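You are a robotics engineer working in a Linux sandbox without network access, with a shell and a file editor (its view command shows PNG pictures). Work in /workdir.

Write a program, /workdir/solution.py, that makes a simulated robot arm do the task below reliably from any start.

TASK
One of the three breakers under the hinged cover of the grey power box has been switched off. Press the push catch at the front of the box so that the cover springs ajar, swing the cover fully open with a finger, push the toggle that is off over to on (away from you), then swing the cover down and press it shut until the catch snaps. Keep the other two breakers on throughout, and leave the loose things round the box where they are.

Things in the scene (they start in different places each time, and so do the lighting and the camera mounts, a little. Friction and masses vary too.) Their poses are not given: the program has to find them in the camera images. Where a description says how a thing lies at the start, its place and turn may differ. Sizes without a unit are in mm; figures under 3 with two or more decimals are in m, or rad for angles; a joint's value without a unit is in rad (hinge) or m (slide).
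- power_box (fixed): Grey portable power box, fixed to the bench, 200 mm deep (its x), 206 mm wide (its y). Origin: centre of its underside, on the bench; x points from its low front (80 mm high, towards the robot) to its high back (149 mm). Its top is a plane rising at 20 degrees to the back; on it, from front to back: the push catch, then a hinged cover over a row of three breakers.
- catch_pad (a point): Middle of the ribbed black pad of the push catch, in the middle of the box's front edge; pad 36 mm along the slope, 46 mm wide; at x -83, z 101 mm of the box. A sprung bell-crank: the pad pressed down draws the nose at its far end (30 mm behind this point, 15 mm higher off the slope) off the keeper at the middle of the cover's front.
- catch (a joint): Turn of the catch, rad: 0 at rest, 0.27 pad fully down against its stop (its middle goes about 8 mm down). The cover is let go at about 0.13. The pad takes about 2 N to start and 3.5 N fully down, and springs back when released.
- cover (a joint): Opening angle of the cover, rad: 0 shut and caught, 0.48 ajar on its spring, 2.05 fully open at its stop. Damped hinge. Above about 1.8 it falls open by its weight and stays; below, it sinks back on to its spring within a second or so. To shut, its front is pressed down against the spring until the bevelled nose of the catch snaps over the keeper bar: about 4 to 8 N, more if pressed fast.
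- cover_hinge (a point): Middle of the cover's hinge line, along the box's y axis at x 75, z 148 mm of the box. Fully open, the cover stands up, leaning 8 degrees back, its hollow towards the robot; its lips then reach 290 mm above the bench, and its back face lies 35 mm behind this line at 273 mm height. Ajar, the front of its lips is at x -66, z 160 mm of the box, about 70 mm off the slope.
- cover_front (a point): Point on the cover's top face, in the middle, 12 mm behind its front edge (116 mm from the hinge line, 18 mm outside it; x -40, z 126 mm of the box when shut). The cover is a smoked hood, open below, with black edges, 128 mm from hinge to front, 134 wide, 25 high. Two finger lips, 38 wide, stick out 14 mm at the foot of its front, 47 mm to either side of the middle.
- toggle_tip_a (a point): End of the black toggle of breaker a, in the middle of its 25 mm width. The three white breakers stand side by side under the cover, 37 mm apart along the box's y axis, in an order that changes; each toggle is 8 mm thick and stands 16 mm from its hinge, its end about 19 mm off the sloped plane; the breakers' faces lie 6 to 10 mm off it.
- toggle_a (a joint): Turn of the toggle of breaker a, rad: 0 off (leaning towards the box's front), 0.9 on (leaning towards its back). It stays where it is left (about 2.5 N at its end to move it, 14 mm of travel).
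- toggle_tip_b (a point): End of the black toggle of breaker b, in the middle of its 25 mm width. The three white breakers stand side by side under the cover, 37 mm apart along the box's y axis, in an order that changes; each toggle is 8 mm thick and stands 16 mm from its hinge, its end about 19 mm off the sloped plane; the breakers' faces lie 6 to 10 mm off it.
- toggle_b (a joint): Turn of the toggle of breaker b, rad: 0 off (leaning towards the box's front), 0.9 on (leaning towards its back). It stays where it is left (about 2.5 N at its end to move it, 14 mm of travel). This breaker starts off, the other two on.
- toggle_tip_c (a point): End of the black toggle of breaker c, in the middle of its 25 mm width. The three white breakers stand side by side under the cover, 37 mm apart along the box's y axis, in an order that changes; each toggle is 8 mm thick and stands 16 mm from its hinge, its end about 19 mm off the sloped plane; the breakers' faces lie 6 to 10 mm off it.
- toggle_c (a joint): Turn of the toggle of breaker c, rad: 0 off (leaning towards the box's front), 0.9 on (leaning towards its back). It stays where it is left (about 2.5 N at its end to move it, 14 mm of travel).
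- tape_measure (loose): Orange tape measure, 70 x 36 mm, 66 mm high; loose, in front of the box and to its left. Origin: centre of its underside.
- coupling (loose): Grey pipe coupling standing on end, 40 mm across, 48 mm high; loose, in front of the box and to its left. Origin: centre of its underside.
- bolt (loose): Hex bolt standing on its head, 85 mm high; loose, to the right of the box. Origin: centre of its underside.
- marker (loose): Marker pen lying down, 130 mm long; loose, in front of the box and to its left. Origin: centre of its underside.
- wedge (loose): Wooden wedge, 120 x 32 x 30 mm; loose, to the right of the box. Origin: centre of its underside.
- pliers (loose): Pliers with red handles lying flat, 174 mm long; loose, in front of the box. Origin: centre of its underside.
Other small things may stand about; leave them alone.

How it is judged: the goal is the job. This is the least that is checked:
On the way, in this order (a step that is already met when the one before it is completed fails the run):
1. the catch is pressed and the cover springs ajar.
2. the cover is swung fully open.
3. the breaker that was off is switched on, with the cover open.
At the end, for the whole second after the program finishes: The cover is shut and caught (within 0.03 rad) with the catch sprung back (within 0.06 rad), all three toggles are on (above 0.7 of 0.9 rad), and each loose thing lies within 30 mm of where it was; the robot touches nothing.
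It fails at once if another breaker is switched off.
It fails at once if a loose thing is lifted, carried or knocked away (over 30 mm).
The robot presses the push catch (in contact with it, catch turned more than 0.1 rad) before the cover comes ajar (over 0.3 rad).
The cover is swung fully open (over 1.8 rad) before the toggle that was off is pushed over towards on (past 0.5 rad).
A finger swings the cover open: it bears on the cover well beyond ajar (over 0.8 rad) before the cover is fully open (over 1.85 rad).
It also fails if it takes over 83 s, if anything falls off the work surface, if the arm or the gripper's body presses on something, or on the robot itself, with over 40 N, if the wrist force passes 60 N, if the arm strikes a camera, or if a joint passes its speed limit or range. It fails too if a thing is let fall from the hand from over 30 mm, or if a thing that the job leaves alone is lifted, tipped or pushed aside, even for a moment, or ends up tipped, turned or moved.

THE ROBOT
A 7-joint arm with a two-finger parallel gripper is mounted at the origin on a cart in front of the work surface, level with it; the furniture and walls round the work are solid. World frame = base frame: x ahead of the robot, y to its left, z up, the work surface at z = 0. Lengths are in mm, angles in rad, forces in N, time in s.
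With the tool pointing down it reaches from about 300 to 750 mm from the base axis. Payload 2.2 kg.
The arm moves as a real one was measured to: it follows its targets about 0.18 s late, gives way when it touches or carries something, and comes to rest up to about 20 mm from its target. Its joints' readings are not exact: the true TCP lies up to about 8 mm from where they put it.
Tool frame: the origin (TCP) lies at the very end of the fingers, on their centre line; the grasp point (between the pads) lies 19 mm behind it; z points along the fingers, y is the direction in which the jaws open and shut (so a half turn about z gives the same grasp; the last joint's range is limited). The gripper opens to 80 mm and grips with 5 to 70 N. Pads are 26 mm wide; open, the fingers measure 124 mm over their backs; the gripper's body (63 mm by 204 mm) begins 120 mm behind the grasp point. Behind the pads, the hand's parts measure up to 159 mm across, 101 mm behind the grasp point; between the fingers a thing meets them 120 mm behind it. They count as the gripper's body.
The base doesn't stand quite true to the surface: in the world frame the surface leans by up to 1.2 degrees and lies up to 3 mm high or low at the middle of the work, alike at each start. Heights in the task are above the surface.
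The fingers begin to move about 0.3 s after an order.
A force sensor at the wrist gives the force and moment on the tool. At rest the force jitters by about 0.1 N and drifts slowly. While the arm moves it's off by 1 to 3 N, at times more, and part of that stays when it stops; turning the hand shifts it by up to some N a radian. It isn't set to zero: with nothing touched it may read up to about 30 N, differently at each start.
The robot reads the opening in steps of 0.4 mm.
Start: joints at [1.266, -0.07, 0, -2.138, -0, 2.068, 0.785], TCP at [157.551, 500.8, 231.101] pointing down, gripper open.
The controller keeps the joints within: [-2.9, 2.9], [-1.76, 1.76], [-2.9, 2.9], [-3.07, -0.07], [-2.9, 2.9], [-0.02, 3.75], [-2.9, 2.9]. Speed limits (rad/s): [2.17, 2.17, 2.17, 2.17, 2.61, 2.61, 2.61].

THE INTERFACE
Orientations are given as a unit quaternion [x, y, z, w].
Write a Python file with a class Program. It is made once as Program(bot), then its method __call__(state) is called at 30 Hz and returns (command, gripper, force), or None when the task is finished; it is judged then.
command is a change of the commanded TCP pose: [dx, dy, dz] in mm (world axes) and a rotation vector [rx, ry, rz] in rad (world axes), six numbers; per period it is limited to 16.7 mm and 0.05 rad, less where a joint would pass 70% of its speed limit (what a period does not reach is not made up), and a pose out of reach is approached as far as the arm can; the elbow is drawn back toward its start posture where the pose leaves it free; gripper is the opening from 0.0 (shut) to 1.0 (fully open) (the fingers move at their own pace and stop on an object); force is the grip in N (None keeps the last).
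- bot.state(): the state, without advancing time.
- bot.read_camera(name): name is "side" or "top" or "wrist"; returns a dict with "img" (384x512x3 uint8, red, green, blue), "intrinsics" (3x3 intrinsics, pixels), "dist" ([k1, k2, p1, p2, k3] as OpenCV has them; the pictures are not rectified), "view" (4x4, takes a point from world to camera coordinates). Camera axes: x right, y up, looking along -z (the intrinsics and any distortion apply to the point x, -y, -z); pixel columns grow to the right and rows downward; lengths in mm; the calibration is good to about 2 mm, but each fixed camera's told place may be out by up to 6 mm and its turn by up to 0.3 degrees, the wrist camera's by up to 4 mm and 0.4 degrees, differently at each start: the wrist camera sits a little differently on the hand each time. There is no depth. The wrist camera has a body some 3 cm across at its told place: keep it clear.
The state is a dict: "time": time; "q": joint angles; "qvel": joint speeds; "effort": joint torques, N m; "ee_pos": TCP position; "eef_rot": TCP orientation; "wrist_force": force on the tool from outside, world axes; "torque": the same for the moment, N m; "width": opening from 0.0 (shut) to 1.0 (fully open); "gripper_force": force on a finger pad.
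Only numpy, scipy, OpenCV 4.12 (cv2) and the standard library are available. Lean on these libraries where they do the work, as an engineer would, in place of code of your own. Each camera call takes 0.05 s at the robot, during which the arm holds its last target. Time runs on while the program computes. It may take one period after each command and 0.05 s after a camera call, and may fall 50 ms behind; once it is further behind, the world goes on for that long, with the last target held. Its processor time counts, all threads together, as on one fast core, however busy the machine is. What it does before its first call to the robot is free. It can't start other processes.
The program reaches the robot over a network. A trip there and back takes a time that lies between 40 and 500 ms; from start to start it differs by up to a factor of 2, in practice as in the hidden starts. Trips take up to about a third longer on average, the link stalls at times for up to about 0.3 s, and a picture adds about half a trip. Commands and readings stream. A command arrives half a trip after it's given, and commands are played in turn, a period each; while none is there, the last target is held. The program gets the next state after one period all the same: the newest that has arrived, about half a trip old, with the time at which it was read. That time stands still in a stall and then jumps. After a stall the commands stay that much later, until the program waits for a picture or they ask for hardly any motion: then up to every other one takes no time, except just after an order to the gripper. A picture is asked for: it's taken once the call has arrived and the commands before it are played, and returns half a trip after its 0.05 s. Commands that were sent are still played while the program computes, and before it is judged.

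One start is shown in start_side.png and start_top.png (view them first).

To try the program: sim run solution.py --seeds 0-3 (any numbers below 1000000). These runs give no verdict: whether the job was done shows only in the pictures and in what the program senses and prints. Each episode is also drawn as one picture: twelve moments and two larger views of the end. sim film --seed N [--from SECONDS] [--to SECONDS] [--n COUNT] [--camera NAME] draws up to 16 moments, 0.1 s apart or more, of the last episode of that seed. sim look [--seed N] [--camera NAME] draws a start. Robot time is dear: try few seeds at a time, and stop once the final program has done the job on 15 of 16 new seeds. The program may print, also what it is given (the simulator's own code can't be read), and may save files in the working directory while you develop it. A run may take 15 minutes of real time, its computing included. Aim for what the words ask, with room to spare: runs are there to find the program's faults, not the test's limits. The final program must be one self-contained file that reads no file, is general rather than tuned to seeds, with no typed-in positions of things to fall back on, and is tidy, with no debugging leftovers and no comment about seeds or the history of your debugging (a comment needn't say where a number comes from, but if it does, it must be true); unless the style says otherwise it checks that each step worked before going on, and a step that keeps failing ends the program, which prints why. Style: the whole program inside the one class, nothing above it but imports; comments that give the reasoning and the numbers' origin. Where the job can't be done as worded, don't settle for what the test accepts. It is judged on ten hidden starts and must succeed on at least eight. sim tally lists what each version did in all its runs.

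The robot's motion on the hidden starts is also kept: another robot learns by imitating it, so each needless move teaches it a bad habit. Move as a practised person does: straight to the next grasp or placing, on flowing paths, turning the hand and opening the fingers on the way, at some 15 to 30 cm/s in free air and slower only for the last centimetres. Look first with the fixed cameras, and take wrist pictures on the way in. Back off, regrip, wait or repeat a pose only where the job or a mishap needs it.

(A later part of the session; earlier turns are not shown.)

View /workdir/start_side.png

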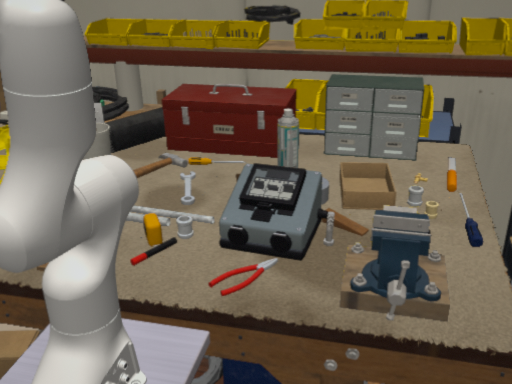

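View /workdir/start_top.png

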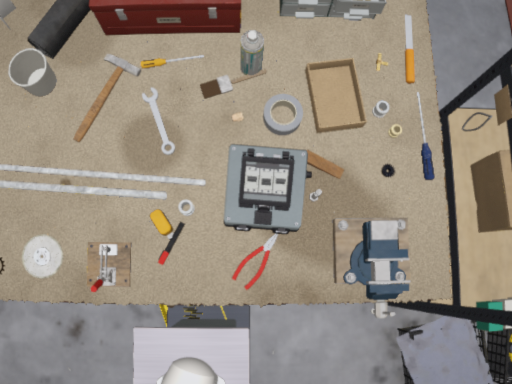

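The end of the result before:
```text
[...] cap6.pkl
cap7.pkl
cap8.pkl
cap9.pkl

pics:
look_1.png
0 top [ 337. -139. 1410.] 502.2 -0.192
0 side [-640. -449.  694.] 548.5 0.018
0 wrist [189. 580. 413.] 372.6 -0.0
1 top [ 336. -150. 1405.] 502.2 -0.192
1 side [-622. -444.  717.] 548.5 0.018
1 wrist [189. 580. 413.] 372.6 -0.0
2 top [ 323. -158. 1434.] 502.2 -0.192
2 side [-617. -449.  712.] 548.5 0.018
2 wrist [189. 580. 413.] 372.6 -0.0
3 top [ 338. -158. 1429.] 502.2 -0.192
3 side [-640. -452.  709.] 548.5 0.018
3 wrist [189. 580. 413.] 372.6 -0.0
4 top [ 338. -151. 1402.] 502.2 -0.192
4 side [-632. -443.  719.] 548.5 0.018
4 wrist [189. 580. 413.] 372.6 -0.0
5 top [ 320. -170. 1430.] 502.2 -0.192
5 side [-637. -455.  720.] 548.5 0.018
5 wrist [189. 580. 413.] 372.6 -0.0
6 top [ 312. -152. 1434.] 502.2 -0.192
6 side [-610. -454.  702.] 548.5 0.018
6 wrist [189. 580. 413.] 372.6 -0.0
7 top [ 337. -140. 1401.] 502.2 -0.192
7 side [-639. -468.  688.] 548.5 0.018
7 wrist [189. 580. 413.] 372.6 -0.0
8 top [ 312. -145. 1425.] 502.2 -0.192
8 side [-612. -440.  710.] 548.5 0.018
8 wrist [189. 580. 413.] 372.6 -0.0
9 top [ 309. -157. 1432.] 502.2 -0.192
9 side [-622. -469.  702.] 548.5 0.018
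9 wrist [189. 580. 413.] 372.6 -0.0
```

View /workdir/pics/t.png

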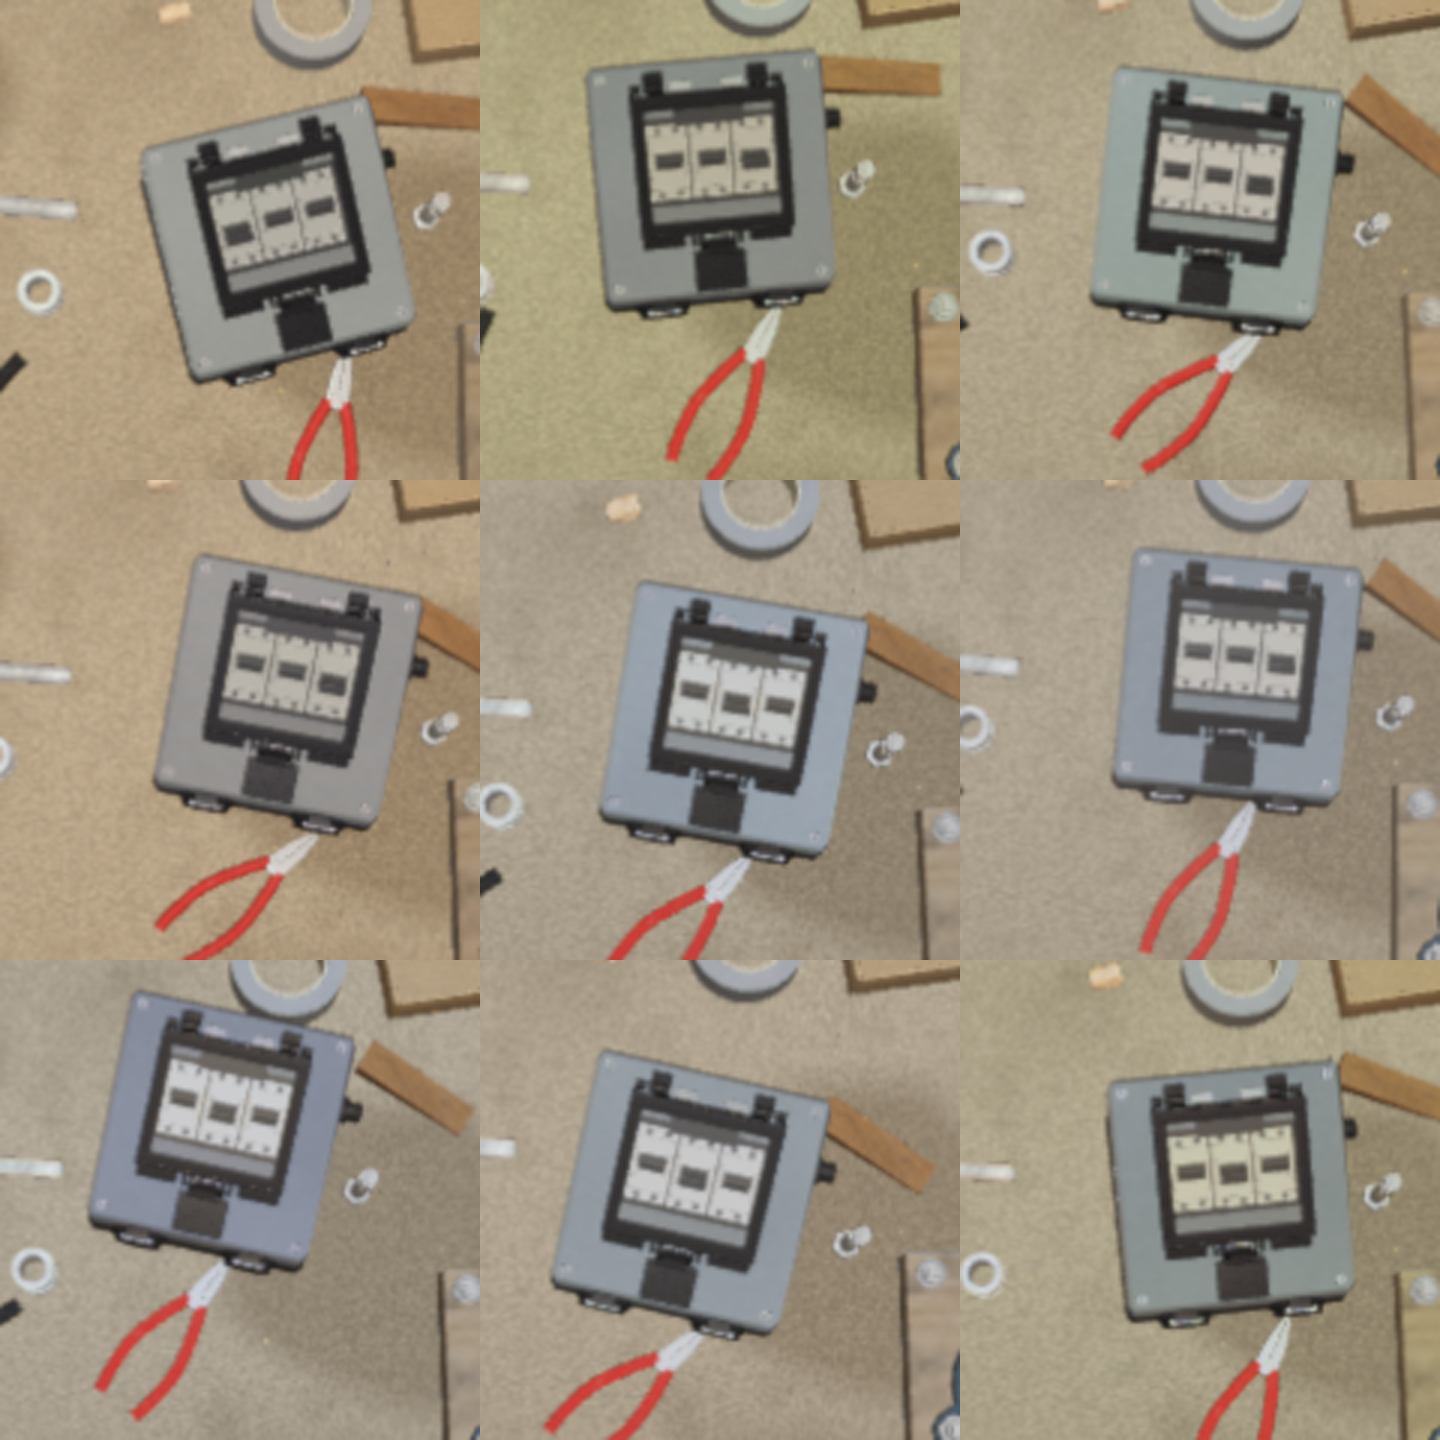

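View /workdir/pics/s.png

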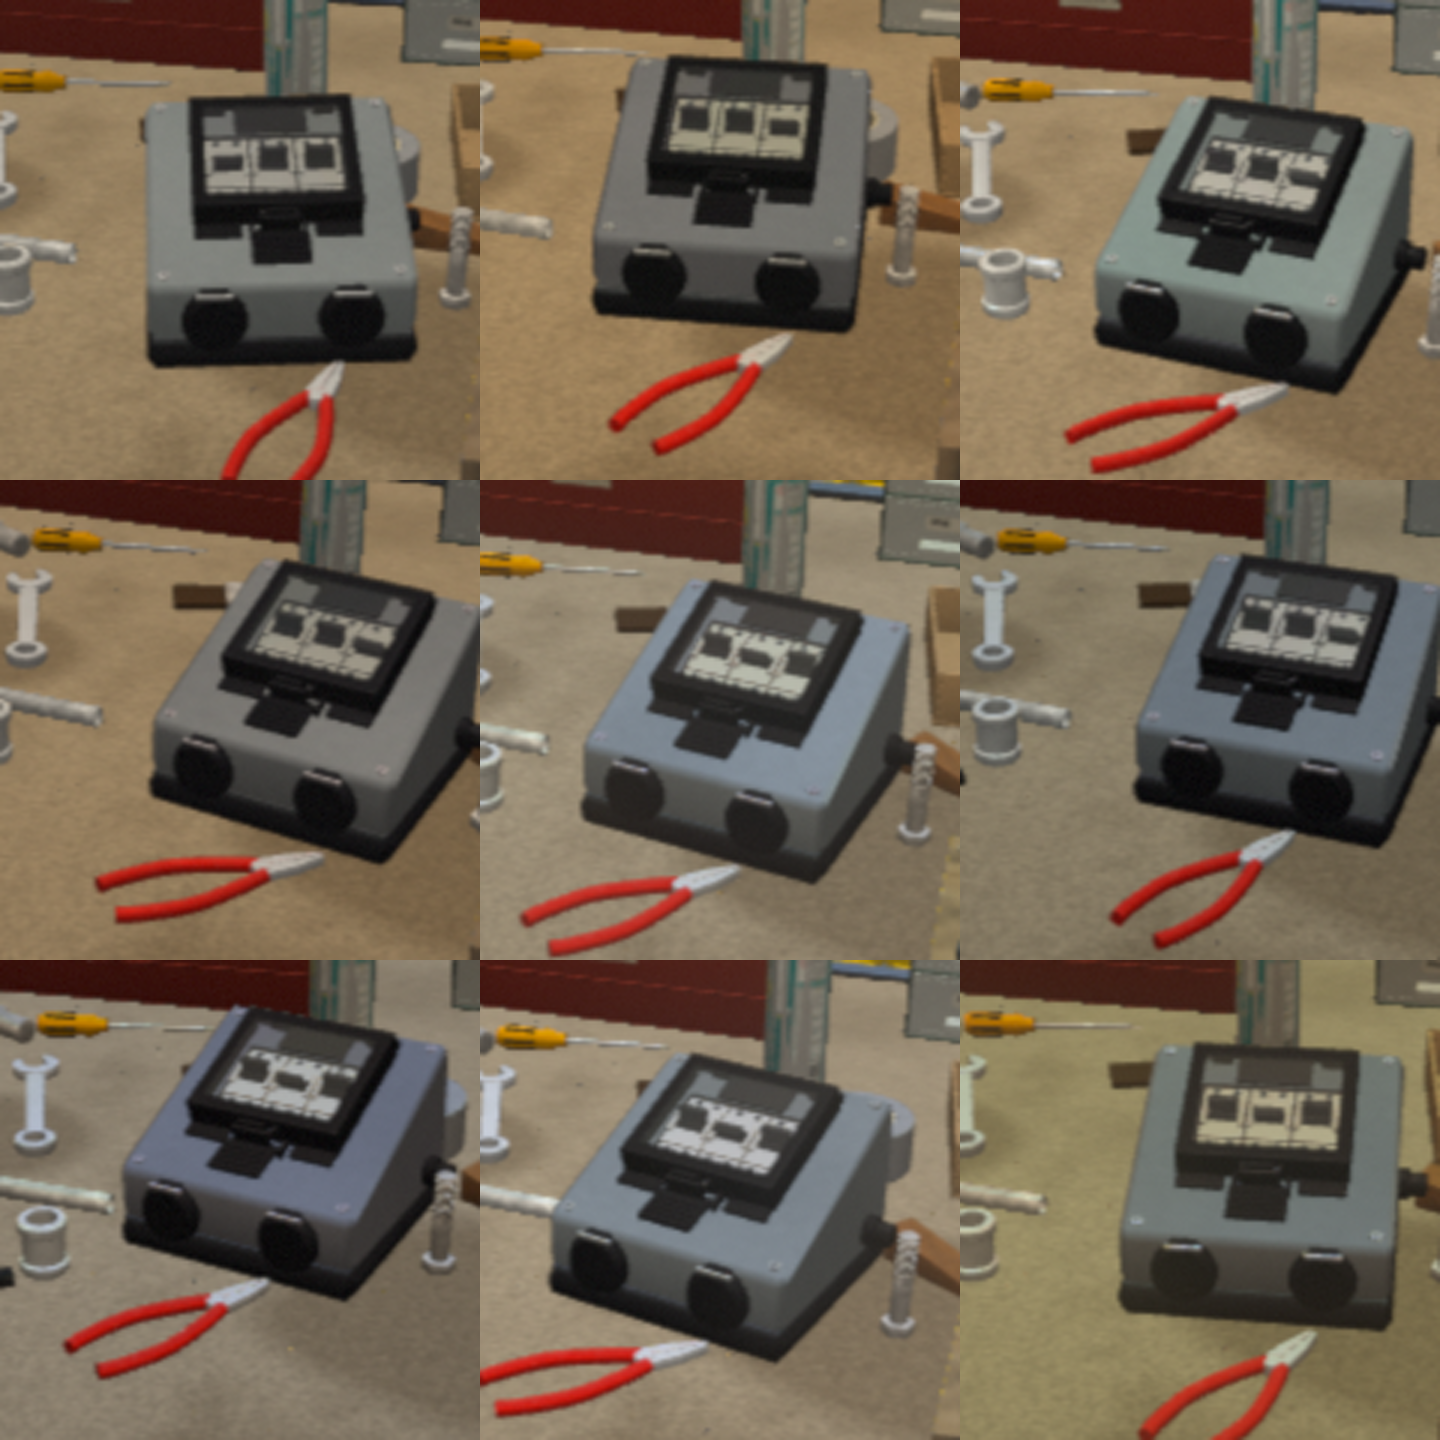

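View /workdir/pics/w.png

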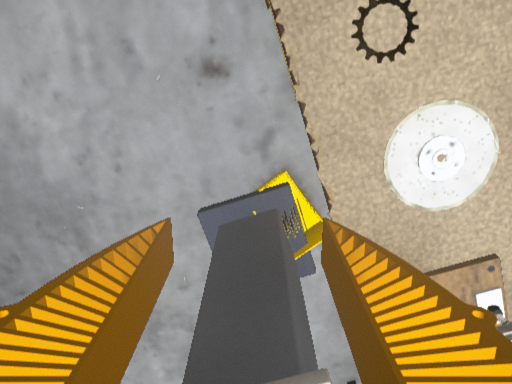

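```bash
cd /workdir; cat > dev/kin.py <<'E'
import numpy as np,pickle
from scipy.spatial.transform import Rotation as R
np.set_printoptions(precision=2,suppress=True,linewidth=160)
DH=[(0,333,0),(0,0,-np.pi/2),(0,316,np.pi/2),(82.5,0,np.pi/2),(-82.5,384,-np.pi/2),(0,0,np.pi/2),(88,107,np.pi/2)]
def fk(q,all=False):
    T=np.eye(4);L=[]
    for (a,d,al),t in zip(DH,q):
        c,s,ca,sa=np.cos(t),np.sin(t),np.cos(al),np.sin(al)
        T=T@np.array([[c,-s,0,a],[s*ca,c*ca,-sa,-sa*d],[s*sa,c*sa,ca,ca*d],[0,0,0,1]]);L.append(T)
    return L if all else T
d=pickle.load(open('data/cap0.pkl','rb'));st=d['st']
Tt=np.eye(4);Tt[:3,:3]=R.from_quat(st['eef_rot']).as_matrix();Tt[:3,3]=st['ee_pos']
E=np.linalg.inv(fk(st['q']))@Tt
q0=np.array([1.266,-0.07,0,-2.138,0,2.068,.785])
def ik(p,Rm,q):
    q=q.copy()
    for i in range(300):
        L=fk(q,True);T=L[-1]@E
        e=np.r_[(p-T[:3,3])/1000,R.from_matrix(Rm@T[:3,:3].T).as_rotvec()]
        J=np.array([np.r_[np.cross(l[:3,2],T[:3,3]-l[:3,3])/1000,l[:3,2]] for l in L]).T
        P=np.linalg.pinv(J);dq=P@e+0.1*(np.eye(7)-P@J)@((q0-q)*[0,1,1,1,1,1,1]);q+=dq*min(1,.1/abs(dq).max())
    return q
if __name__=='__main__':
    print(E);print(np.linalg.inv(Tt)@np.linalg.inv(d['wrist']['view']))
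    import cv2
    for k,px in enumerate([(283,187),(267,163),(275,168),(286,181),(274,186),(280,175),(265,160),(271,182),(281,170)]):
        c=pickle.load(open(f'data/cap{k}.pkl','rb'))['top']
        n=cv2.undistortPoints(np.array([[px]],float),c['intrinsics'],c['dist'])[0,0]
        V=np.linalg.inv(c['view']);r=V[:3,:3]@[n[0],-n[1],-1];print(V[:3,3]+r*(135-V[2,3])/r[2])
    for bx in(520,590):
      for yaw in(-15,15):
        for (x,z,t) in[(-83,101,25),(-83,101,45),(-70,140,50),(80,265,45),(10,135,30),(125,260,10),(125,300,0)]:
            Rz=R.from_euler('z',yaw,degrees=True)
            Rm=(Rz*R.from_euler('y',-t,degrees=True)*R.from_euler('x',np.pi)).as_matrix()
            print(bx,yaw,x,z,t,ik(Rz.apply([x,0,z])+[bx,-190,0],Rm,q0*[0,1,1,1,1,1,1]))
E
python3 dev/kin.py
```

```text
[[  0.71   0.71  -0.    -0.  ]
 [ -0.71   0.71  -0.    -0.  ]
 [ -0.     0.     1.   205.3 ]
 [  0.     0.     0.     1.  ]]
[[   0.      0.96    0.28   84.23]
 [   1.     -0.     -0.      6.02]
 [  -0.      0.28   -0.96 -185.39]
 [   0.      0.      0.      1.  ]]
[ 520.21 -221.94  135.  ]
[ 548.28 -198.86  135.  ]
[ 552.39 -216.81  135.  ]
[ 515.87 -244.1   135.  ]
[ 524.68 -217.72  135.  ]
[ 529.74 -236.35  135.  ]
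[ 581.82 -193.74  135.  ]
[ 507.08 -225.95  135.  ]
[ 555.31 -243.78  135.  ]
520 -15 -83 101 25 [-0.1  -0.2  -0.29 -2.89  0.05  3.13  0.6 ]
520 -15 -83 101 45 [-0.56  0.07  0.04 -3.06 -0.26  3.91  0.79]
520 -15 -70 140 50 [-0.53 -0.01 -0.01 -3.07 -0.29  3.94  0.81]
520 -15 80 265 45 [ 0.14 -0.17 -0.47 -2.57  0.11  3.2   0.58]
520 -15 10 135 30 [-0.09 -0.05 -0.21 -2.65  0.41  3.12  0.34]
520 -15 125 260 10 [-0.35  0.23  0.02 -1.74  0.01  2.14  0.7 ]
520 -15 125 300 0 [-0.34  0.4   0.01 -1.34 -0.    1.73  0.72]
520 15 -83 101 25 [-0.19 -0.12 -0.33 -2.67  0.8   2.77 -0.72]
520 15 -83 101 45 [ 0.73 -0.76 -1.71 -2.85 -0.38  3.18 -0.2 ]
520 15 -70 140 50 [ 0.64 -0.85 -1.62 -2.86 -0.37  3.15 -0.21]
520 15 80 265 45 [-0.06 -0.16 -0.31 -2.4   1.06  2.7  -0.74]
520 15 10 135 30 [-0.34 -0.02 -0.05 -2.49  0.93  2.75 -0.69]
520 15 125 260 10 [-0.37  0.19  0.1  -1.78  0.08  2.12  0.21]
520 15 125 300 0 [-0.3   0.33  0.07 -1.44 -0.02  1.77  0.3 ]
590 -15 -83 101 25 [-0.24 -0.02 -0.05 -2.68  0.23  3.1   0.53]
590 -15 -83 101 45 [-0.44  0.16  0.05 -2.87 -0.13  3.82  0.79]
590 -15 -70 140 50 [-0.43  0.1   0.04 -2.88 -0.15  3.86  0.81]
590 -15 80 265 45 [-0.41  0.04  0.15 -2.34  0.36  3.16  0.42]
590 -15 10 135 30 [-0.45  0.12  0.14 -2.45  0.11  3.08  0.63]
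590 -15 125 260 10 [-0.31  0.45  0.01 -1.4   0.    2.03  0.74]
590 -15 125 300 0 [-0.31  0.77  0.   -0.72 -0.    1.5   0.74]
590 15 -83 101 25 [-0.55  0.05  0.11 -2.48  0.8   2.76 -0.64]
590 15 -83 101 45 [-0.54  0.05 -0.   -2.53  1.64  2.6  -1.51]
590 15 -70 140 50 [-0.56 -0.02  0.   -2.54  1.66  2.54 -1.5 ]
590 15 80 265 45 [-0.38  0.03  0.06 -2.19  1.08  2.68 -0.69]
590 15 10 135 30 [-0.7   0.14  0.36 -2.31  0.77  2.78 -0.52]
590 15 125 260 10 [-0.35  0.41  0.13 -1.46  0.04  2.02  0.27]
590 15 125 300 0 [-0.25  0.64  0.06 -0.95 -0.04  1.59  0.32]
```

```bash
cd /workdir; cat > dev/ex1.py <<'E'
import numpy as np, pickle, cv2, glob
from scipy.spatial.transform import Rotation as R, Slerp
class Program:
    def __init__(s,bot):
        s.bot=bot; s.g=s.run(); s.log=[]; s.pics=[]; s.grip=1.
    def __call__(s,st):
        s.st=st
        c=next(s.g,None)
        if c is None:
            pickle.dump((s.log,s.pics),open('/workdir/data/ex1.pkl','wb')); return None
        s.log.append((st,s.p.copy(),s.r.as_quat()))
        return c,s.grip,20
    def go(s,p,r,T,hold=0):
        p0=s.p.copy(); sl=Slerp([0,1],R.concatenate([s.r,r])); n=int(T*30)
        for i in range(1,n+1):
            t=i/n; t=t**3*(10-15*t+6*t*t); t=min(t,1)
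            pn=p0+(p-p0)*t; rn=sl(t)
            c=np.r_[pn-s.p,(rn*s.r.inv()).as_rotvec()]; s.p=pn; s.r=rn
            yield c
        for i in range(int(hold*30)): yield np.zeros(6)
    def snap(s,*ns):
        s.pics.append(({n:s.bot.read_camera(n) for n in ns},s.bot.state()))
    def run(s):
        s.p=s.st['ee_pos'].copy(); s.r=R.from_quat(s.st['eef_rot'])
        s.snap('top','side','wrist')
        B=np.array([505,-226,0.]); Z=R.from_euler('z',14,degrees=True)
        def o(t,y=0): return Z*R.from_euler('z',y,degrees=True)*R.from_euler('y',-t,degrees=True)*R.from_euler('x',np.pi)
        s.grip=0
        yield from s.go(np.array([430,100,270.]),o(10,15),2.2)
        for (p,t,y) in [((-100,0,200),20,0),((-90,0,150),25,0),((-20,0,200),0,0),((-20,70,200),15,-30),((-20,-70,200),15,0),((-110,0,170),35,-15),((40,0,210),20,0)]:
            yield from s.go(B+Z.apply(p),o(t,y),1.6 if len(s.pics)>1 else 2.2,0.8)
            s.snap('wrist','side','top')
E
sim run dev/ex1.py --seeds 0; cat > dev/p1.py <<'E'
import pickle,cv2,numpy as np
from scipy.spatial.transform import Rotation as R
np.set_printoptions(precision=1,suppress=True,linewidth=200)
log,pics=pickle.load(open('data/ex1.pkl','rb'))
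for i,(st,p,q) in enumerate(log):
    if i%5==0: print(i,round(st['time'],2),p,st['ee_pos']-p,np.degrees((R.from_quat(st['eef_rot'])*R.from_quat(q).inv()).as_rotvec()),st['wrist_force'],np.round(st['q'],2).tolist())
W=[p[0]['wrist']['img'] for p in pics]+[pics[2][0]['side']['img']]
cv2.imwrite('pics/w.png',np.vstack([np.hstack(W[i:i+3]) for i in(0,3,6)])[...,::-1])
E
python3 dev/p1.py; python3 -c "import matplotlib"
```

View /workdir/pics/w.png

```text
seed 0: ran (26.09 s)
  peaks (forces smoothed over 0.04 s; joint_speed as a share of its limit): {'wrist_N': 1.28, 'joint_speed': 0.43}
seed 0 drawn, picture: /workdir/pics/film_11_0.png
1 run
0 0.0 [157.3 500.1 228.2] [-0.  0. -0.] [-0.  0.  0.] [  8.4  16.2 -27.1] [1.27, -0.07, 0.0, -2.14, -0.0, 2.07, 0.79]
5 0.75 [159.1 497.5 228.5] [-1.8  2.6 -0.3] [-0.1  0.   0.3] [  8.5  16.1 -26.9] [1.27, -0.07, -0.0, -2.14, -0.0, 2.07, 0.78]
10 0.93 [167.  485.9 229.7] [-9.7 14.2 -1.5] [-0.3  0.2  1.5] [  8.4  16.1 -27.2] [1.27, -0.07, -0.0, -2.14, 0.0, 2.07, 0.79]
15 1.09 [183.4 461.8 232.2] [-24.7  37.2  -4.6] [-0.9  0.7  4. ] [  7.8  16.6 -26.9] [1.27, -0.07, -0.0, -2.14, -0.0, 2.07, 0.79]
20 1.25 [208.6 424.9 236.1] [-42.   66.  -10.7] [-1.9  1.5  6.9] [  7.5  17.  -27.2] [1.26, -0.07, -0.01, -2.15, 0.0, 2.07, 0.79]
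25 1.42 [241.  377.3 241.1] [-56.7  92.7 -14.4] [-2.7  2.4  9.4] [  7.4  17.3 -28.2] [1.23, -0.12, -0.04, -2.2, -0.0, 2.07, 0.79]
30 1.59 [278.2 322.7 246.8] [-63.5 109.2 -14.4] [-3.1  2.8 11.2] [  7.6  17.9 -26.8] [1.18, -0.2, -0.07, -2.28, -0.02, 2.08, 0.78]
35 1.75 [316.8 266.1 252.7] [-67.4 118.5 -13.5] [-3.4  3.  12.3] [  8.2  17.6 -27.7] [1.12, -0.3, -0.11, -2.36, -0.05, 2.09, 0.79]
40 1.92 [353.2 212.6 258.2] [-64.9 114.  -11.9] [-3.4  3.  11.6] [  9.6  16.3 -26.6] [1.03, -0.4, -0.16, -2.44, -0.09, 2.09, 0.78]
45 2.08 [384.4 166.9 263. ] [-60.7 103.1 -10.6] [-3.   2.8 10. ] [  8.8  15.8 -27.2] [0.94, -0.49, -0.22, -2.5, -0.13, 2.09, 0.78]
50 2.26 [407.9 132.4 266.6] [-47.5  77.2  -8.3] [-2.1  2.4  7.3] [  9.3  16.  -26.4] [0.83, -0.54, -0.28, -2.53, -0.16, 2.1, 0.75]
55 2.42 [422.5 110.9 268.9] [-35.9  55.7  -6.9] [-1.2  2.   5.1] [  9.3  15.5 -26.8] [0.75, -0.56, -0.32, -2.53, -0.18, 2.12, 0.71]
60 2.58 [428.9 101.5 269.8] [-23.4  31.9  -7.1] [-0.4  1.5  2.5] [  9.1  15.5 -26.9] [0.68, -0.56, -0.35, -2.53, -0.18, 2.14, 0.68]
65 2.75 [430. 100. 270.] [-13.8  12.4  -5.9] [0.1 0.8 0.4] [  9.1  15.8 -27.6] [0.63, -0.56, -0.36, -2.53, -0.18, 2.15, 0.67]
70 2.92 [429.9  98.6 269.7] [-8.6  3.4 -3.7] [ 0.1  0.4 -0.5] [  9.3  15.9 -27.2] [0.61, -0.56, -0.36, -2.53, -0.18, 2.16, 0.66]
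75 3.08 [429.4  90.4 268.1] [-6.7  8.2 -1.1] [-0.1  0.4 -0.3] [  9.2  16.1 -27.3] [0.59, -0.56, -0.35, -2.53, -0.18, 2.16, 0.65]
80 3.25 [428.2  71.6 264.3] [-5.1 25.8  3.3] [-0.4  0.8  0.4] [  8.8  16.2 -26.8] [0.57, -0.56, -0.33, -2.53, -0.17, 2.16, 0.64]
85 3.42 [426.3  41.5 258.3] [-1.2 47.7  9.5] [-0.9  1.5  1.3] [  8.   16.6 -26.7] [0.54, -0.56, -0.32, -2.53, -0.16, 2.16, 0.62]
90 3.58 [423.8   1.4 250.3] [ 4.6 68.3 14. ] [-1.5  2.4  2.2] [  8.9  16.4 -26.7] [0.49, -0.56, -0.32, -2.54, -0.16, 2.17, 0.59]
95 3.74 [420.9 -45.4 240.9] [ 9.3 87.  15.2] [-1.9  3.4  2.8] [  8.5  16.4 -27.1] [0.42, -0.56, -0.33, -2.56, -0.16, 2.2, 0.54]
100 3.92 [417.7 -94.9 231. ] [10.9 92.5 15.2] [-1.5  3.9  3. ] [  8.4  16.6 -27.4] [0.34, -0.58, -0.37, -2.6, -0.16, 2.24, 0.47]
105 4.08 [ 414.7 -142.7  221.5] [10.3 95.2 16.7] [-0.9  3.9  3.1] [  9.2  15.  -26.8] [0.26, -0.59, -0.42, -2.63, -0.16, 2.27, 0.38]
110 4.25 [ 412.1 -184.4  213.2] [ 7.8 87.6 16.3] [-0.4  3.4  2.8] [  9.2  14.9 -26.7] [0.19, -0.6, -0.49, -2.65, -0.16, 2.32, 0.29]
115 4.42 [ 410.1 -216.7  206.7] [ 3.2 74.4 16.4] [-0.1  2.4  2.4] [  7.8  16.  -26.8] [0.13, -0.6, -0.56, -2.66, -0.16, 2.36, 0.19]
120 4.58 [ 408.8 -237.8  202.5] [-1.8 56.7 13. ] [-0.1  1.3  1.7] [  8.8  15.1 -26.9] [0.09, -0.58, -0.63, -2.66, -0.15, 2.41, 0.11]
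125 4.76 [ 408.1 -247.9  200.5] [-5.4 38.5  6. ] [0.4 0.5 0.9] [  8.4  15.  -27.3] [0.07, -0.54, -0.68, -2.66, -0.11, 2.44, 0.02]
130 4.92 [ 408.  -250.2  200. ] [-6.  22.6  2. ] [0.7 0.1 0.2] [  9.   15.5 -26.9] [0.05, -0.51, -0.7, -2.64, -0.07, 2.46, -0.03]
135 5.08 [ 408.  -250.2  200. ] [-5.7 12.1 -0.4] [ 0.8 -0.  -0.3] [  8.7  15.6 -27.2] [0.04, -0.48, -0.71, -2.62, -0.04, 2.47, -0.07]
140 5.25 [ 408.  -250.2  200. ] [-5.6  8.4 -1.6] [ 0.9 -0.  -0.4] [  8.5  15.1 -26.9] [0.02, -0.46, -0.7, -2.62, -0.01, 2.47, -0.1]
145 5.42 [ 408.  -250.2  200. ] [-5.3  8.2 -1.4] [ 0.9 -0.  -0.5] [  8.7  16.  -27.1] [-0.0, -0.45, -0.67, -2.62, 0.01, 2.47, -0.11]
150 5.58 [ 408.  -250.2  200. ] [-5.1  8.3 -0.9] [ 0.8 -0.1 -0.5] [  8.7  15.8 -27. ] [-0.03, -0.44, -0.65, -2.62, 0.03, 2.47, -0.13]
155 5.75 [ 408.  -250.2  200. ] [-5.1  8.1 -0.8] [ 0.8 -0.1 -0.5] [  8.9  15.7 -27.1] [-0.05, -0.44, -0.62, -2.62, 0.05, 2.47, -0.14]
160 6.53 [ 408.1 -250.2  199.5] [-5.5  7.7 -1.1] [ 0.6  0.1 -0.5] [  9.   15.9 -27. ] [-0.1, -0.42, -0.58, -2.62, 0.08, 2.47, -0.16]
165 6.69 [ 408.6 -250.   196.8] [-5.8  7.6  1.9] [ 0.6  0.3 -0.5] [  9.   16.2 -27. ] [-0.1, -0.42, -0.57, -2.62, 0.09, 2.47, -0.17]
170 6.87 [ 409.7 -249.8  191. ] [-6.7  7.4  7.8] [ 0.5  0.8 -0.5] [  8.5  16.3 -27. ] [-0.12, -0.42, -0.55, -2.62, 0.11, 2.47, -0.18]
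175 7.03 [ 411.3 -249.4  182.7] [-7.3  6.7 14.8] [ 0.5  1.3 -0.5] [  8.7  15.7 -27.2] [-0.13, -0.41, -0.54, -2.62, 0.13, 2.48, -0.2]
180 7.2 [ 413.2 -248.9  173. ] [-6.   4.9 20.6] [ 0.4  1.7 -0.4] [  8.8  16.2 -26.7] [-0.14, -0.39, -0.53, -2.62, 0.17, 2.49, -0.23]
185 7.36 [ 415.  -248.4  163.8] [-4.9  4.  22.5] [ 0.4  1.8 -0.4] [  9.   15.8 -26.5] [-0.14, -0.37, -0.53, -2.63, 0.21, 2.52, -0.27]
190 7.53 [ 416.4 -248.1  156.3] [-4.6  3.9 19.7] [ 0.4  1.7 -0.4] [  9.   16.1 -26.9] [-0.14, -0.35, -0.53, -2.64, 0.27, 2.56, -0.32]
195 7.69 [ 417.3 -247.9  151.8] [-4.7  3.6 14.6] [ 0.5  1.4 -0.4] [  8.7  16.2 -26.8] [-0.14, -0.33, -0.53, -2.65, 0.32, 2.6, -0.38]
200 7.86 [ 417.7 -247.8  150.1] [-4.7  3.   8.6] [ 0.6  1.  -0.5] [  9.1  15.8 -26.5] [-0.14, -0.31, -0.53, -2.66, 0.38, 2.62, -0.43]
205 8.03 [ 417.7 -247.8  150. ] [-4.5  2.6  3.9] [ 0.8  0.6 -0.5] [  8.6  15.8 -27.1] [-0.14, -0.29, -0.53, -2.67, 0.41, 2.63, -0.46]
210 8.19 [ 417.7 -247.8  150. ] [-3.2  3.5  2.2] [ 0.9  0.4 -0.4] [  8.7  15.9 -26.7] [-0.14, -0.29, -0.53, -2.67, 0.43, 2.64, -0.48]
215 8.36 [ 417.7 -247.8  150. ] [-1.7  5.2  2.2] [ 0.9  0.3 -0.3] [  8.6  15.4 -26.7] [-0.15, -0.28, -0.52, -2.67, 0.44, 2.64, -0.48]
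220 8.53 [ 417.7 -247.8  150. ] [-1.4  5.1  2.5] [ 0.8  0.2 -0.3] [  8.7  16.  -26.8] [-0.16, -0.28, -0.5, -2.67, 0.45, 2.64, -0.49]
225 8.69 [ 417.7 -247.8  150. ] [-1.5  4.5  2.6] [ 0.8  0.2 -0.4] [  8.5  15.8 -26.8] [-0.18, -0.28, -0.49, -2.67, 0.46, 2.64, -0.49]
230 9.45 [ 417.8 -247.7  150.1] [-1.7  4.1  2.1] [ 0.6  0.1 -0.4] [  8.6  15.8 -26.8] [-0.21, -0.28, -0.45, -2.67, 0.48, 2.64, -0.51]
235 9.64 [ 420.1 -247.2  151.8] [-4.   3.5  0.4] [ 0.8 -0.7 -0.5] [  8.7  15.6 -26.8] [-0.21, -0.28, -0.45, -2.67, 0.48, 2.64, -0.51]
240 9.82 [ 426.3 -245.6  156.3] [-10.1   1.8  -4. ] [ 1.3 -2.9 -0.5] [  8.7  15.6 -26.8] [-0.21, -0.28, -0.44, -2.67, 0.48, 2.64, -0.51]
245 9.98 [ 436.4 -243.1  163.8] [-19.5   0.3 -11. ] [ 1.8 -6.3 -0.2] [  8.2  15.5 -27.1] [-0.23, -0.27, -0.42, -2.67, 0.48, 2.64, -0.51]
250 10.14 [ 449. -240.  173.] [-28.9  -0.6 -18. ] [ 2.2 -9.9  0.4] [  8.2  16.1 -27.8] [-0.26, -0.27, -0.38, -2.66, 0.45, 2.63, -0.48]
255 10.31 [ 462.1 -236.7  182.7] [-34.1   0.1 -20.3] [  2.6 -11.6   0.7] [  8.2  15.2 -27.1] [-0.29, -0.26, -0.32, -2.61, 0.36, 2.58, -0.36]
260 10.47 [ 473.4 -233.9  191. ] [-33.6   2.2 -18.4] [  2.7 -11.5   0.8] [  8.9  16.  -26.6] [-0.31, -0.23, -0.25, -2.54, 0.25, 2.5, -0.23]
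265 10.63 [ 481.2 -231.9  196.8] [-29.1   4.7 -14.8] [  2.5 -10.    0.9] [  9.5  14.9 -26.9] [-0.32, -0.18, -0.2, -2.45, 0.16, 2.41, -0.11]
270 10.81 [ 484.9 -231.   199.5] [-19.8   7.4  -9.2] [ 1.8 -6.9  0.9] [  8.6  15.3 -26.6] [-0.33, -0.13, -0.16, -2.34, 0.09, 2.31, -0.02]
275 10.97 [ 485.6 -230.8  200. ] [-10.2   8.8  -4.8] [ 1.2 -4.   0.9] [  9.3  15.6 -26.9] [-0.33, -0.08, -0.13, -2.26, 0.05, 2.23, 0.04]
280 11.14 [ 485.6 -230.8  200. ] [-3.3  8.7 -3. ] [ 0.8 -2.1  0.9] [  8.4  15.9 -26.7] [-0.33, -0.04, -0.12, -2.2, 0.03, 2.19, 0.06]
285 11.32 [ 485.6 -230.8  200. ] [-0.4  7.6 -3.1] [ 0.8 -1.5  0.9] [  8.6  15.6 -27.4] [-0.33, -0.02, -0.11, -2.18, 0.02, 2.17, 0.07]
290 11.47 [ 485.6 -230.8  200. ] [-0.6  6.5 -3.2] [ 0.7 -1.4  0.8] [  8.4  15.9 -27.6] [-0.34, -0.02, -0.11, -2.18, 0.02, 2.17, 0.07]
295 11.64 [ 485.6 -230.8  200. ] [-0.8  6.1 -3.1] [ 0.7 -1.4  0.8] [  8.5  15.9 -27. ] [-0.34, -0.02, -0.1, -2.18, 0.02, 2.17, 0.07]
300 11.8 [ 485.6 -230.8  200. ] [-0.7  6.2 -3.1] [ 0.7 -1.4  0.8] [  9.   16.1 -27.2] [-0.35, -0.02, -0.1, -2.18, 0.02, 2.17, 0.07]
305 12.65 [ 485.3 -229.7  200. ] [-0.4  5.2 -3.1] [ 0.7 -1.1  1.3] [  9.   16.1 -27.2] [-0.36, -0.02, -0.09, -2.18, 0.02, 2.17, 0.07]
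310 12.81 [ 484.2 -225.2  200. ] [ 0.7  0.6 -3.1] [ 0.7 -0.1  3.2] [  9.2  16.4 -27.2] [-0.36, -0.02, -0.09, -2.18, 0.02, 2.17, 0.07]
315 12.98 [ 482.  -216.6  200. ] [ 3.  -7.6 -3.1] [0.7 1.8 6.3] [  8.8  15.5 -27. ] [-0.36, -0.02, -0.08, -2.18, 0.02, 2.17, 0.08]
320 13.13 [ 479.1 -204.8  200. ] [  6.8 -17.7  -3.2] [0.8 4.3 9.7] [  8.7  15.5 -26.7] [-0.36, -0.02, -0.08, -2.18, 0.02, 2.17, 0.12]
325 13.3 [ 475.8 -191.6  200. ] [ 12.  -26.4  -4.5] [ 0.5  6.1 11.8] [  9.5  15.2 -27.6] [-0.36, -0.04, -0.07, -2.21, 0.02, 2.21, 0.19]
330 13.47 [ 472.8 -179.3  200. ] [ 13.9 -29.2  -5.3] [ 0.1  6.6 12.3] [  8.5  15.6 -26.9] [-0.36, -0.08, -0.05, -2.27, 0.03, 2.27, 0.29]
335 13.65 [ 470.4 -169.9  200. ] [ 12.9 -23.6  -4.4] [-0.1  5.6 10.3] [  8.3  15.7 -27.5] [-0.36, -0.15, -0.03, -2.37, 0.03, 2.35, 0.41]
340 13.81 [ 469.1 -164.6  200. ] [ 10.4 -16.   -3.7] [-0.1  4.3  7.8] [  7.9  15.4 -26.7] [-0.36, -0.21, -0.01, -2.44, 0.04, 2.42, 0.52]
345 13.97 [ 468.7 -163.   200. ] [ 6.7 -6.8 -3.7] [-0.2  2.6  4.7] [  7.9  15.9 -25.7] [-0.36, -0.25, 0.01, -2.5, 0.04, 2.47, 0.6]
350 14.13 [ 468.7 -162.9  200. ] [ 3.5 -1.  -3.8] [-0.2  1.5  2.5] [  8.5  15.9 -27.1] [-0.36, -0.28, 0.02, -2.54, 0.04, 2.5, 0.65]
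355 14.32 [ 468.7 -162.9  200. ] [ 1.4  0.7 -3.9] [-0.1  1.   1.5] [  8.4  15.7 -26.8] [-0.36, -0.29, 0.03, -2.56, 0.04, 2.51, 0.67]
360 14.47 [ 468.7 -162.9  200. ] [ 1.1  0.5 -3.9] [-0.1  1.   1.4] [  8.9  15.2 -26.9] [-0.36, -0.29, 0.03, -2.56, 0.04, 2.51, 0.67]
365 14.65 [ 468.7 -162.9  200. ] [ 1.2  0.5 -3.9] [-0.1  1.   1.3] [  8.8  15.2 -27.1] [-0.36, -0.29, 0.03, -2.56, 0.04, 2.51, 0.68]
370 14.81 [ 468.7 -162.9  200. ] [ 1.2  0.5 -3.9] [-0.1  1.   1.3] [  9.   15.4 -27.1] [-0.36, -0.29, 0.03, -2.56, 0.04, 2.51, 0.68]
375 15.6 [ 468.8 -163.6  200. ] [ 1.   1.2 -3.9] [-0.1  0.9  1.1] [  8.7  14.9 -26.9] [-0.36, -0.29, 0.03, -2.56, 0.04, 2.51, 0.68]
380 15.78 [ 470.3 -169.5  200. ] [-0.5  7.1 -3.8] [-0.1  0.9 -0.2] [  8.7  15.3 -27.3] [-0.36, -0.29, 0.03, -2.56, 0.04, 2.51, 0.68]
385 15.94 [ 473.8 -183.6  200. ] [-3.9 20.8 -3.8] [-0.1  0.9 -3.4] [  9.   16.  -27.2] [-0.36, -0.29, 0.03, -2.56, 0.04, 2.51, 0.68]
390 16.11 [ 479.2 -205.1  200. ] [-10.5  37.1  -3.4] [-0.2  0.8 -7.8] [  9.   16.1 -26.7] [-0.36, -0.29, 0.01, -2.56, 0.04, 2.51, 0.66]
395 16.27 [ 485.6 -230.8  200. ] [-19.8  49.   -2. ] [ -0.5   0.5 -10.7] [  8.8  15.9 -27.4] [-0.36, -0.29, -0.02, -2.55, 0.05, 2.51, 0.56]
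400 16.4 [ 492.  -256.6  200. ] [-24.7  59.4   0.3] [ -0.5  -0.1 -13.2] [  7.5  15.3 -26.6] [-0.36, -0.28, -0.06, -2.53, 0.08, 2.51, 0.45]
405 16.61 [ 497.4 -278.1  200. ] [-22.   49.8   1.2] [ -0.6  -0.8 -11.7] [  8.9  14.8 -27.1] [-0.36, -0.21, -0.13, -2.47, 0.14, 2.5, 0.23]
410 16.77 [ 500.9 -292.1  200. ] [-19.6  44.   -0.7] [ -0.6  -0.7 -10.4] [  8.4  15.9 -26.9] [-0.36, -0.16, -0.16, -2.41, 0.18, 2.48, 0.09]
415 16.94 [ 502.4 -298.1  200. ] [-14.4  31.3  -0.9] [-0.5 -0.6 -6.9] [  8.8  15.3 -27.4] [-0.36, -0.1, -0.19, -2.34, 0.22, 2.44, -0.05]
420 17.1 [ 502.5 -298.8  200. ] [-9.8 15.6 -1.2] [-0.6 -0.4 -3.7] [  9.4  15.4 -26.8] [-0.38, -0.06, -0.21, -2.28, 0.25, 2.41, -0.15]
425 17.27 [ 502.5 -298.8  200. ] [-6.4  4.8 -2.4] [-0.7 -0.2 -1.8] [  9.3  15.3 -26.9] [-0.4, -0.02, -0.21, -2.24, 0.26, 2.39, -0.21]
430 17.44 [ 502.5 -298.8  200. ] [-5.1  1.7 -3. ] [-0.8 -0.1 -1.2] [  8.6  15.2 -27.3] [-0.4, -0.01, -0.21, -2.23, 0.26, 2.38, -0.22]
435 17.62 [ 502.5 -298.8  200. ] [-4.6  1.9 -2.7] [-0.8 -0.1 -1.1] [  8.5  15.6 -27.6] [-0.41, -0.01, -0.2, -2.22, 0.26, 2.38, -0.22]
440 17.77 [ 502.5 -298.8  200. ] [-4.4  2.1 -2.7] [-0.8 -0.1 -1.1] [  8.5  15.9 -27.3] [-0.42, -0.01, -0.19, -2.22, 0.26, 2.38, -0.22]
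445 18.62 [ 502.5 -298.7  200. ] [-4.4  2.  -2.7] [-0.8 -0.  -1. ] [  8.5  15.7 -27. ] [-0.45, -0.01, -0.16, -2.22, 0.26, 2.38, -0.22]
450 18.78 [ 500.  -297.6  199.3] [-1.9  0.9 -1.9] [-0.8  0.4 -0.7] [  8.5  15.9 -27.1] [-0.45, -0.01, -0.16, -2.22, 0.26, 2.38, -0.22]
455 18.95 [ 491.7 -294.   196.9] [ 6.3 -2.7  0.5] [-1.   2.   0.4] [  8.8  15.8 -27.3] [-0.45, -0.01, -0.15, -2.22, 0.26, 2.38, -0.22]
460 19.12 [ 477.3 -287.6  192.7] [20.9 -9.   4.6] [-0.8  4.4  2.1] [  9.   15.6 -26.3] [-0.46, -0.01, -0.15, -2.22, 0.28, 2.38, -0.23]
465 19.28 [ 458.5 -279.3  187.3] [ 36.5 -16.3   5.4] [-0.3  7.   3.8] [  8.8  15.6 -27.1] [-0.47, -0.02, -0.15, -2.25, 0.31, 2.41, -0.25]
470 19.45 [ 438.3 -270.3  181.5] [ 46.5 -21.6   4.4] [-0.1  8.1  4.8] [  9.   16.  -26.7] [-0.48, -0.06, -0.15, -2.33, 0.38, 2.48, -0.29]
475 19.62 [ 420.1 -262.3  176.3] [ 48.  -21.3   4.3] [0.  7.9 4.9] [  9.4  15.9 -27. ] [-0.49, -0.13, -0.15, -2.45, 0.48, 2.57, -0.35]
480 19.79 [ 406.9 -256.4  172.5] [ 37.8 -18.9   2.7] [0.1 6.6 3.8] [  8.1  15.8 -27.2] [-0.48, -0.21, -0.16, -2.59, 0.61, 2.66, -0.43]
485 19.95 [ 399.9 -253.4  170.5] [ 24.2 -14.8  -0. ] [0.2 4.8 2.3] [  7.9  14.9 -26.8] [-0.46, -0.29, -0.19, -2.69, 0.72, 2.73, -0.51]
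490 20.12 [ 398.3 -252.6  170. ] [10.2 -7.6 -3.5] [0.4 2.9 0.8] [  8.3  15.8 -27. ] [-0.42, -0.35, -0.23, -2.77, 0.8, 2.78, -0.57]
495 20.29 [ 398.3 -252.6  170. ] [ 1.4 -2.  -5.3] [ 0.6  1.6 -0.1] [  8.3  15.9 -26.8] [-0.4, -0.38, -0.25, -2.81, 0.84, 2.81, -0.6]
500 20.46 [ 398.3 -252.6  170. ] [-0.9 -0.  -5.1] [ 0.8  1.3 -0.3] [  8.8  15.7 -27. ] [-0.39, -0.4, -0.26, -2.82, 0.85, 2.81, -0.6]
505 20.61 [ 398.3 -252.6  170. ] [-0.9  0.1 -4.9] [ 0.8  1.2 -0.3] [  9.3  15.6 -26.8] [-0.39, -0.4, -0.26, -2.82, 0.85, 2.81, -0.6]
510 20.79 [ 398.3 -252.6  170. ] [-0.8  0.2 -4.9] [ 0.8  1.2 -0.3] [  9.2  15.5 -26.9] [-0.39, -0.4, -0.26, -2.82, 0.85, 2.81, -0.6]
515 20.96 [ 398.3 -252.6  170. ] [-0.7  0.2 -4.9] [ 0.8  1.2 -0.3] [  9.2  15.7 -26.8] [-0.39, -0.4, -0.26, -2.82, 0.85, 2.81, -0.6]
520 21.71 [ 399.7 -252.3  170.4] [-2.1 -0.2 -5.3] [ 0.8  1.  -0.4] [  9.   15.8 -26.9] [-0.39, -0.4, -0.26, -2.82, 0.85, 2.81, -0.6]
525 21.88 [ 407.7 -250.3  172.6] [-10.   -2.1  -7.5] [ 0.9  0.2 -1.2] [  8.9  15.4 -27. ] [-0.39, -0.4, -0.26, -2.82, 0.85, 2.81, -0.6]
530 22.04 [ 424.5 -246.1  177.2] [-26.2  -5.4 -12.1] [ 1.  -1.5 -2.8] [  8.6  15.7 -26.6] [-0.38, -0.4, -0.26, -2.82, 0.85, 2.81, -0.6]
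535 22.15 [ 448.7 -240.   183.9] [-48.9  -9.7 -18.2] [ 1.1 -3.9 -4.9] [  8.1  15.7 -27.6] [-0.38, -0.4, -0.26, -2.82, 0.85, 2.81, -0.6]
540 22.38 [ 476.7 -233.1  191.6] [-60.3  -9.3 -14.5] [ 0.2 -6.3 -5.2] [  9.5  16.9 -26.1] [-0.38, -0.39, -0.22, -2.79, 0.78, 2.8, -0.55]
545 22.53 [ 503.8 -226.3  199. ] [-78.8 -13.4 -18.3] [ 0.4 -8.8 -7.3] [  8.   15.6 -27. ] [-0.38, -0.38, -0.2, -2.77, 0.77, 2.79, -0.53]
550 22.71 [ 525.4 -220.9  204.9] [-86.9 -13.1 -19.7] [ 0.5 -9.1 -7.4] [  8.3  15.7 -27. ] [-0.39, -0.35, -0.17, -2.73, 0.69, 2.75, -0.46]
555 22.88 [ 538.6 -217.6  208.6] [-72.1  -7.5 -12.5] [ 0.3 -7.9 -5.9] [  9.1  16.5 -26.5] [-0.4, -0.29, -0.12, -2.63, 0.58, 2.68, -0.36]
560 23.04 [ 543.5 -216.4  209.9] [-50.1  -1.2  -6.8] [ 0.2 -5.8 -3.7] [  8.5  15.7 -26.2] [-0.41, -0.23, -0.09, -2.53, 0.5, 2.62, -0.28]
565 23.21 [ 543.8 -216.3  210. ] [-27.1   3.5  -3.2] [ 0.  -3.5 -1.6] [  9.1  16.5 -26.2] [-0.41, -0.16, -0.06, -2.43, 0.43, 2.56, -0.23]
570 23.38 [ 543.8 -216.3  210. ] [-10.8   5.1  -1.8] [-0.1 -2.  -0.1] [  9.2  15.8 -26.8] [-0.41, -0.11, -0.05, -2.36, 0.4, 2.51, -0.21]
575 23.54 [ 543.8 -216.3  210. ] [-3.8  4.7 -1.8] [-0.  -1.4  0.4] [  9.4  16.  -26.8] [-0.41, -0.08, -0.05, -2.32, 0.39, 2.5, -0.2]
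580 23.71 [ 543.8 -216.3  210. ] [-2.3  4.2 -2.1] [-0.  -1.3  0.5] [  8.4  15.5 -26.9] [-0.41, -0.08, -0.05, -2.32, 0.39, 2.49, -0.2]
585 23.88 [ 543.8 -216.3  210. ] [-2.3  4.3 -2. ] [-0.  -1.3  0.5] [  8.5  15.7 -26.3] [-0.41, -0.08, -0.05, -2.32, 0.39, 2.49, -0.2]
Traceback (most recent call last):
  File "<string>", line 1, in <module>
    import matplotlib
ModuleNotFoundError: No module named 'matplotlib'
```

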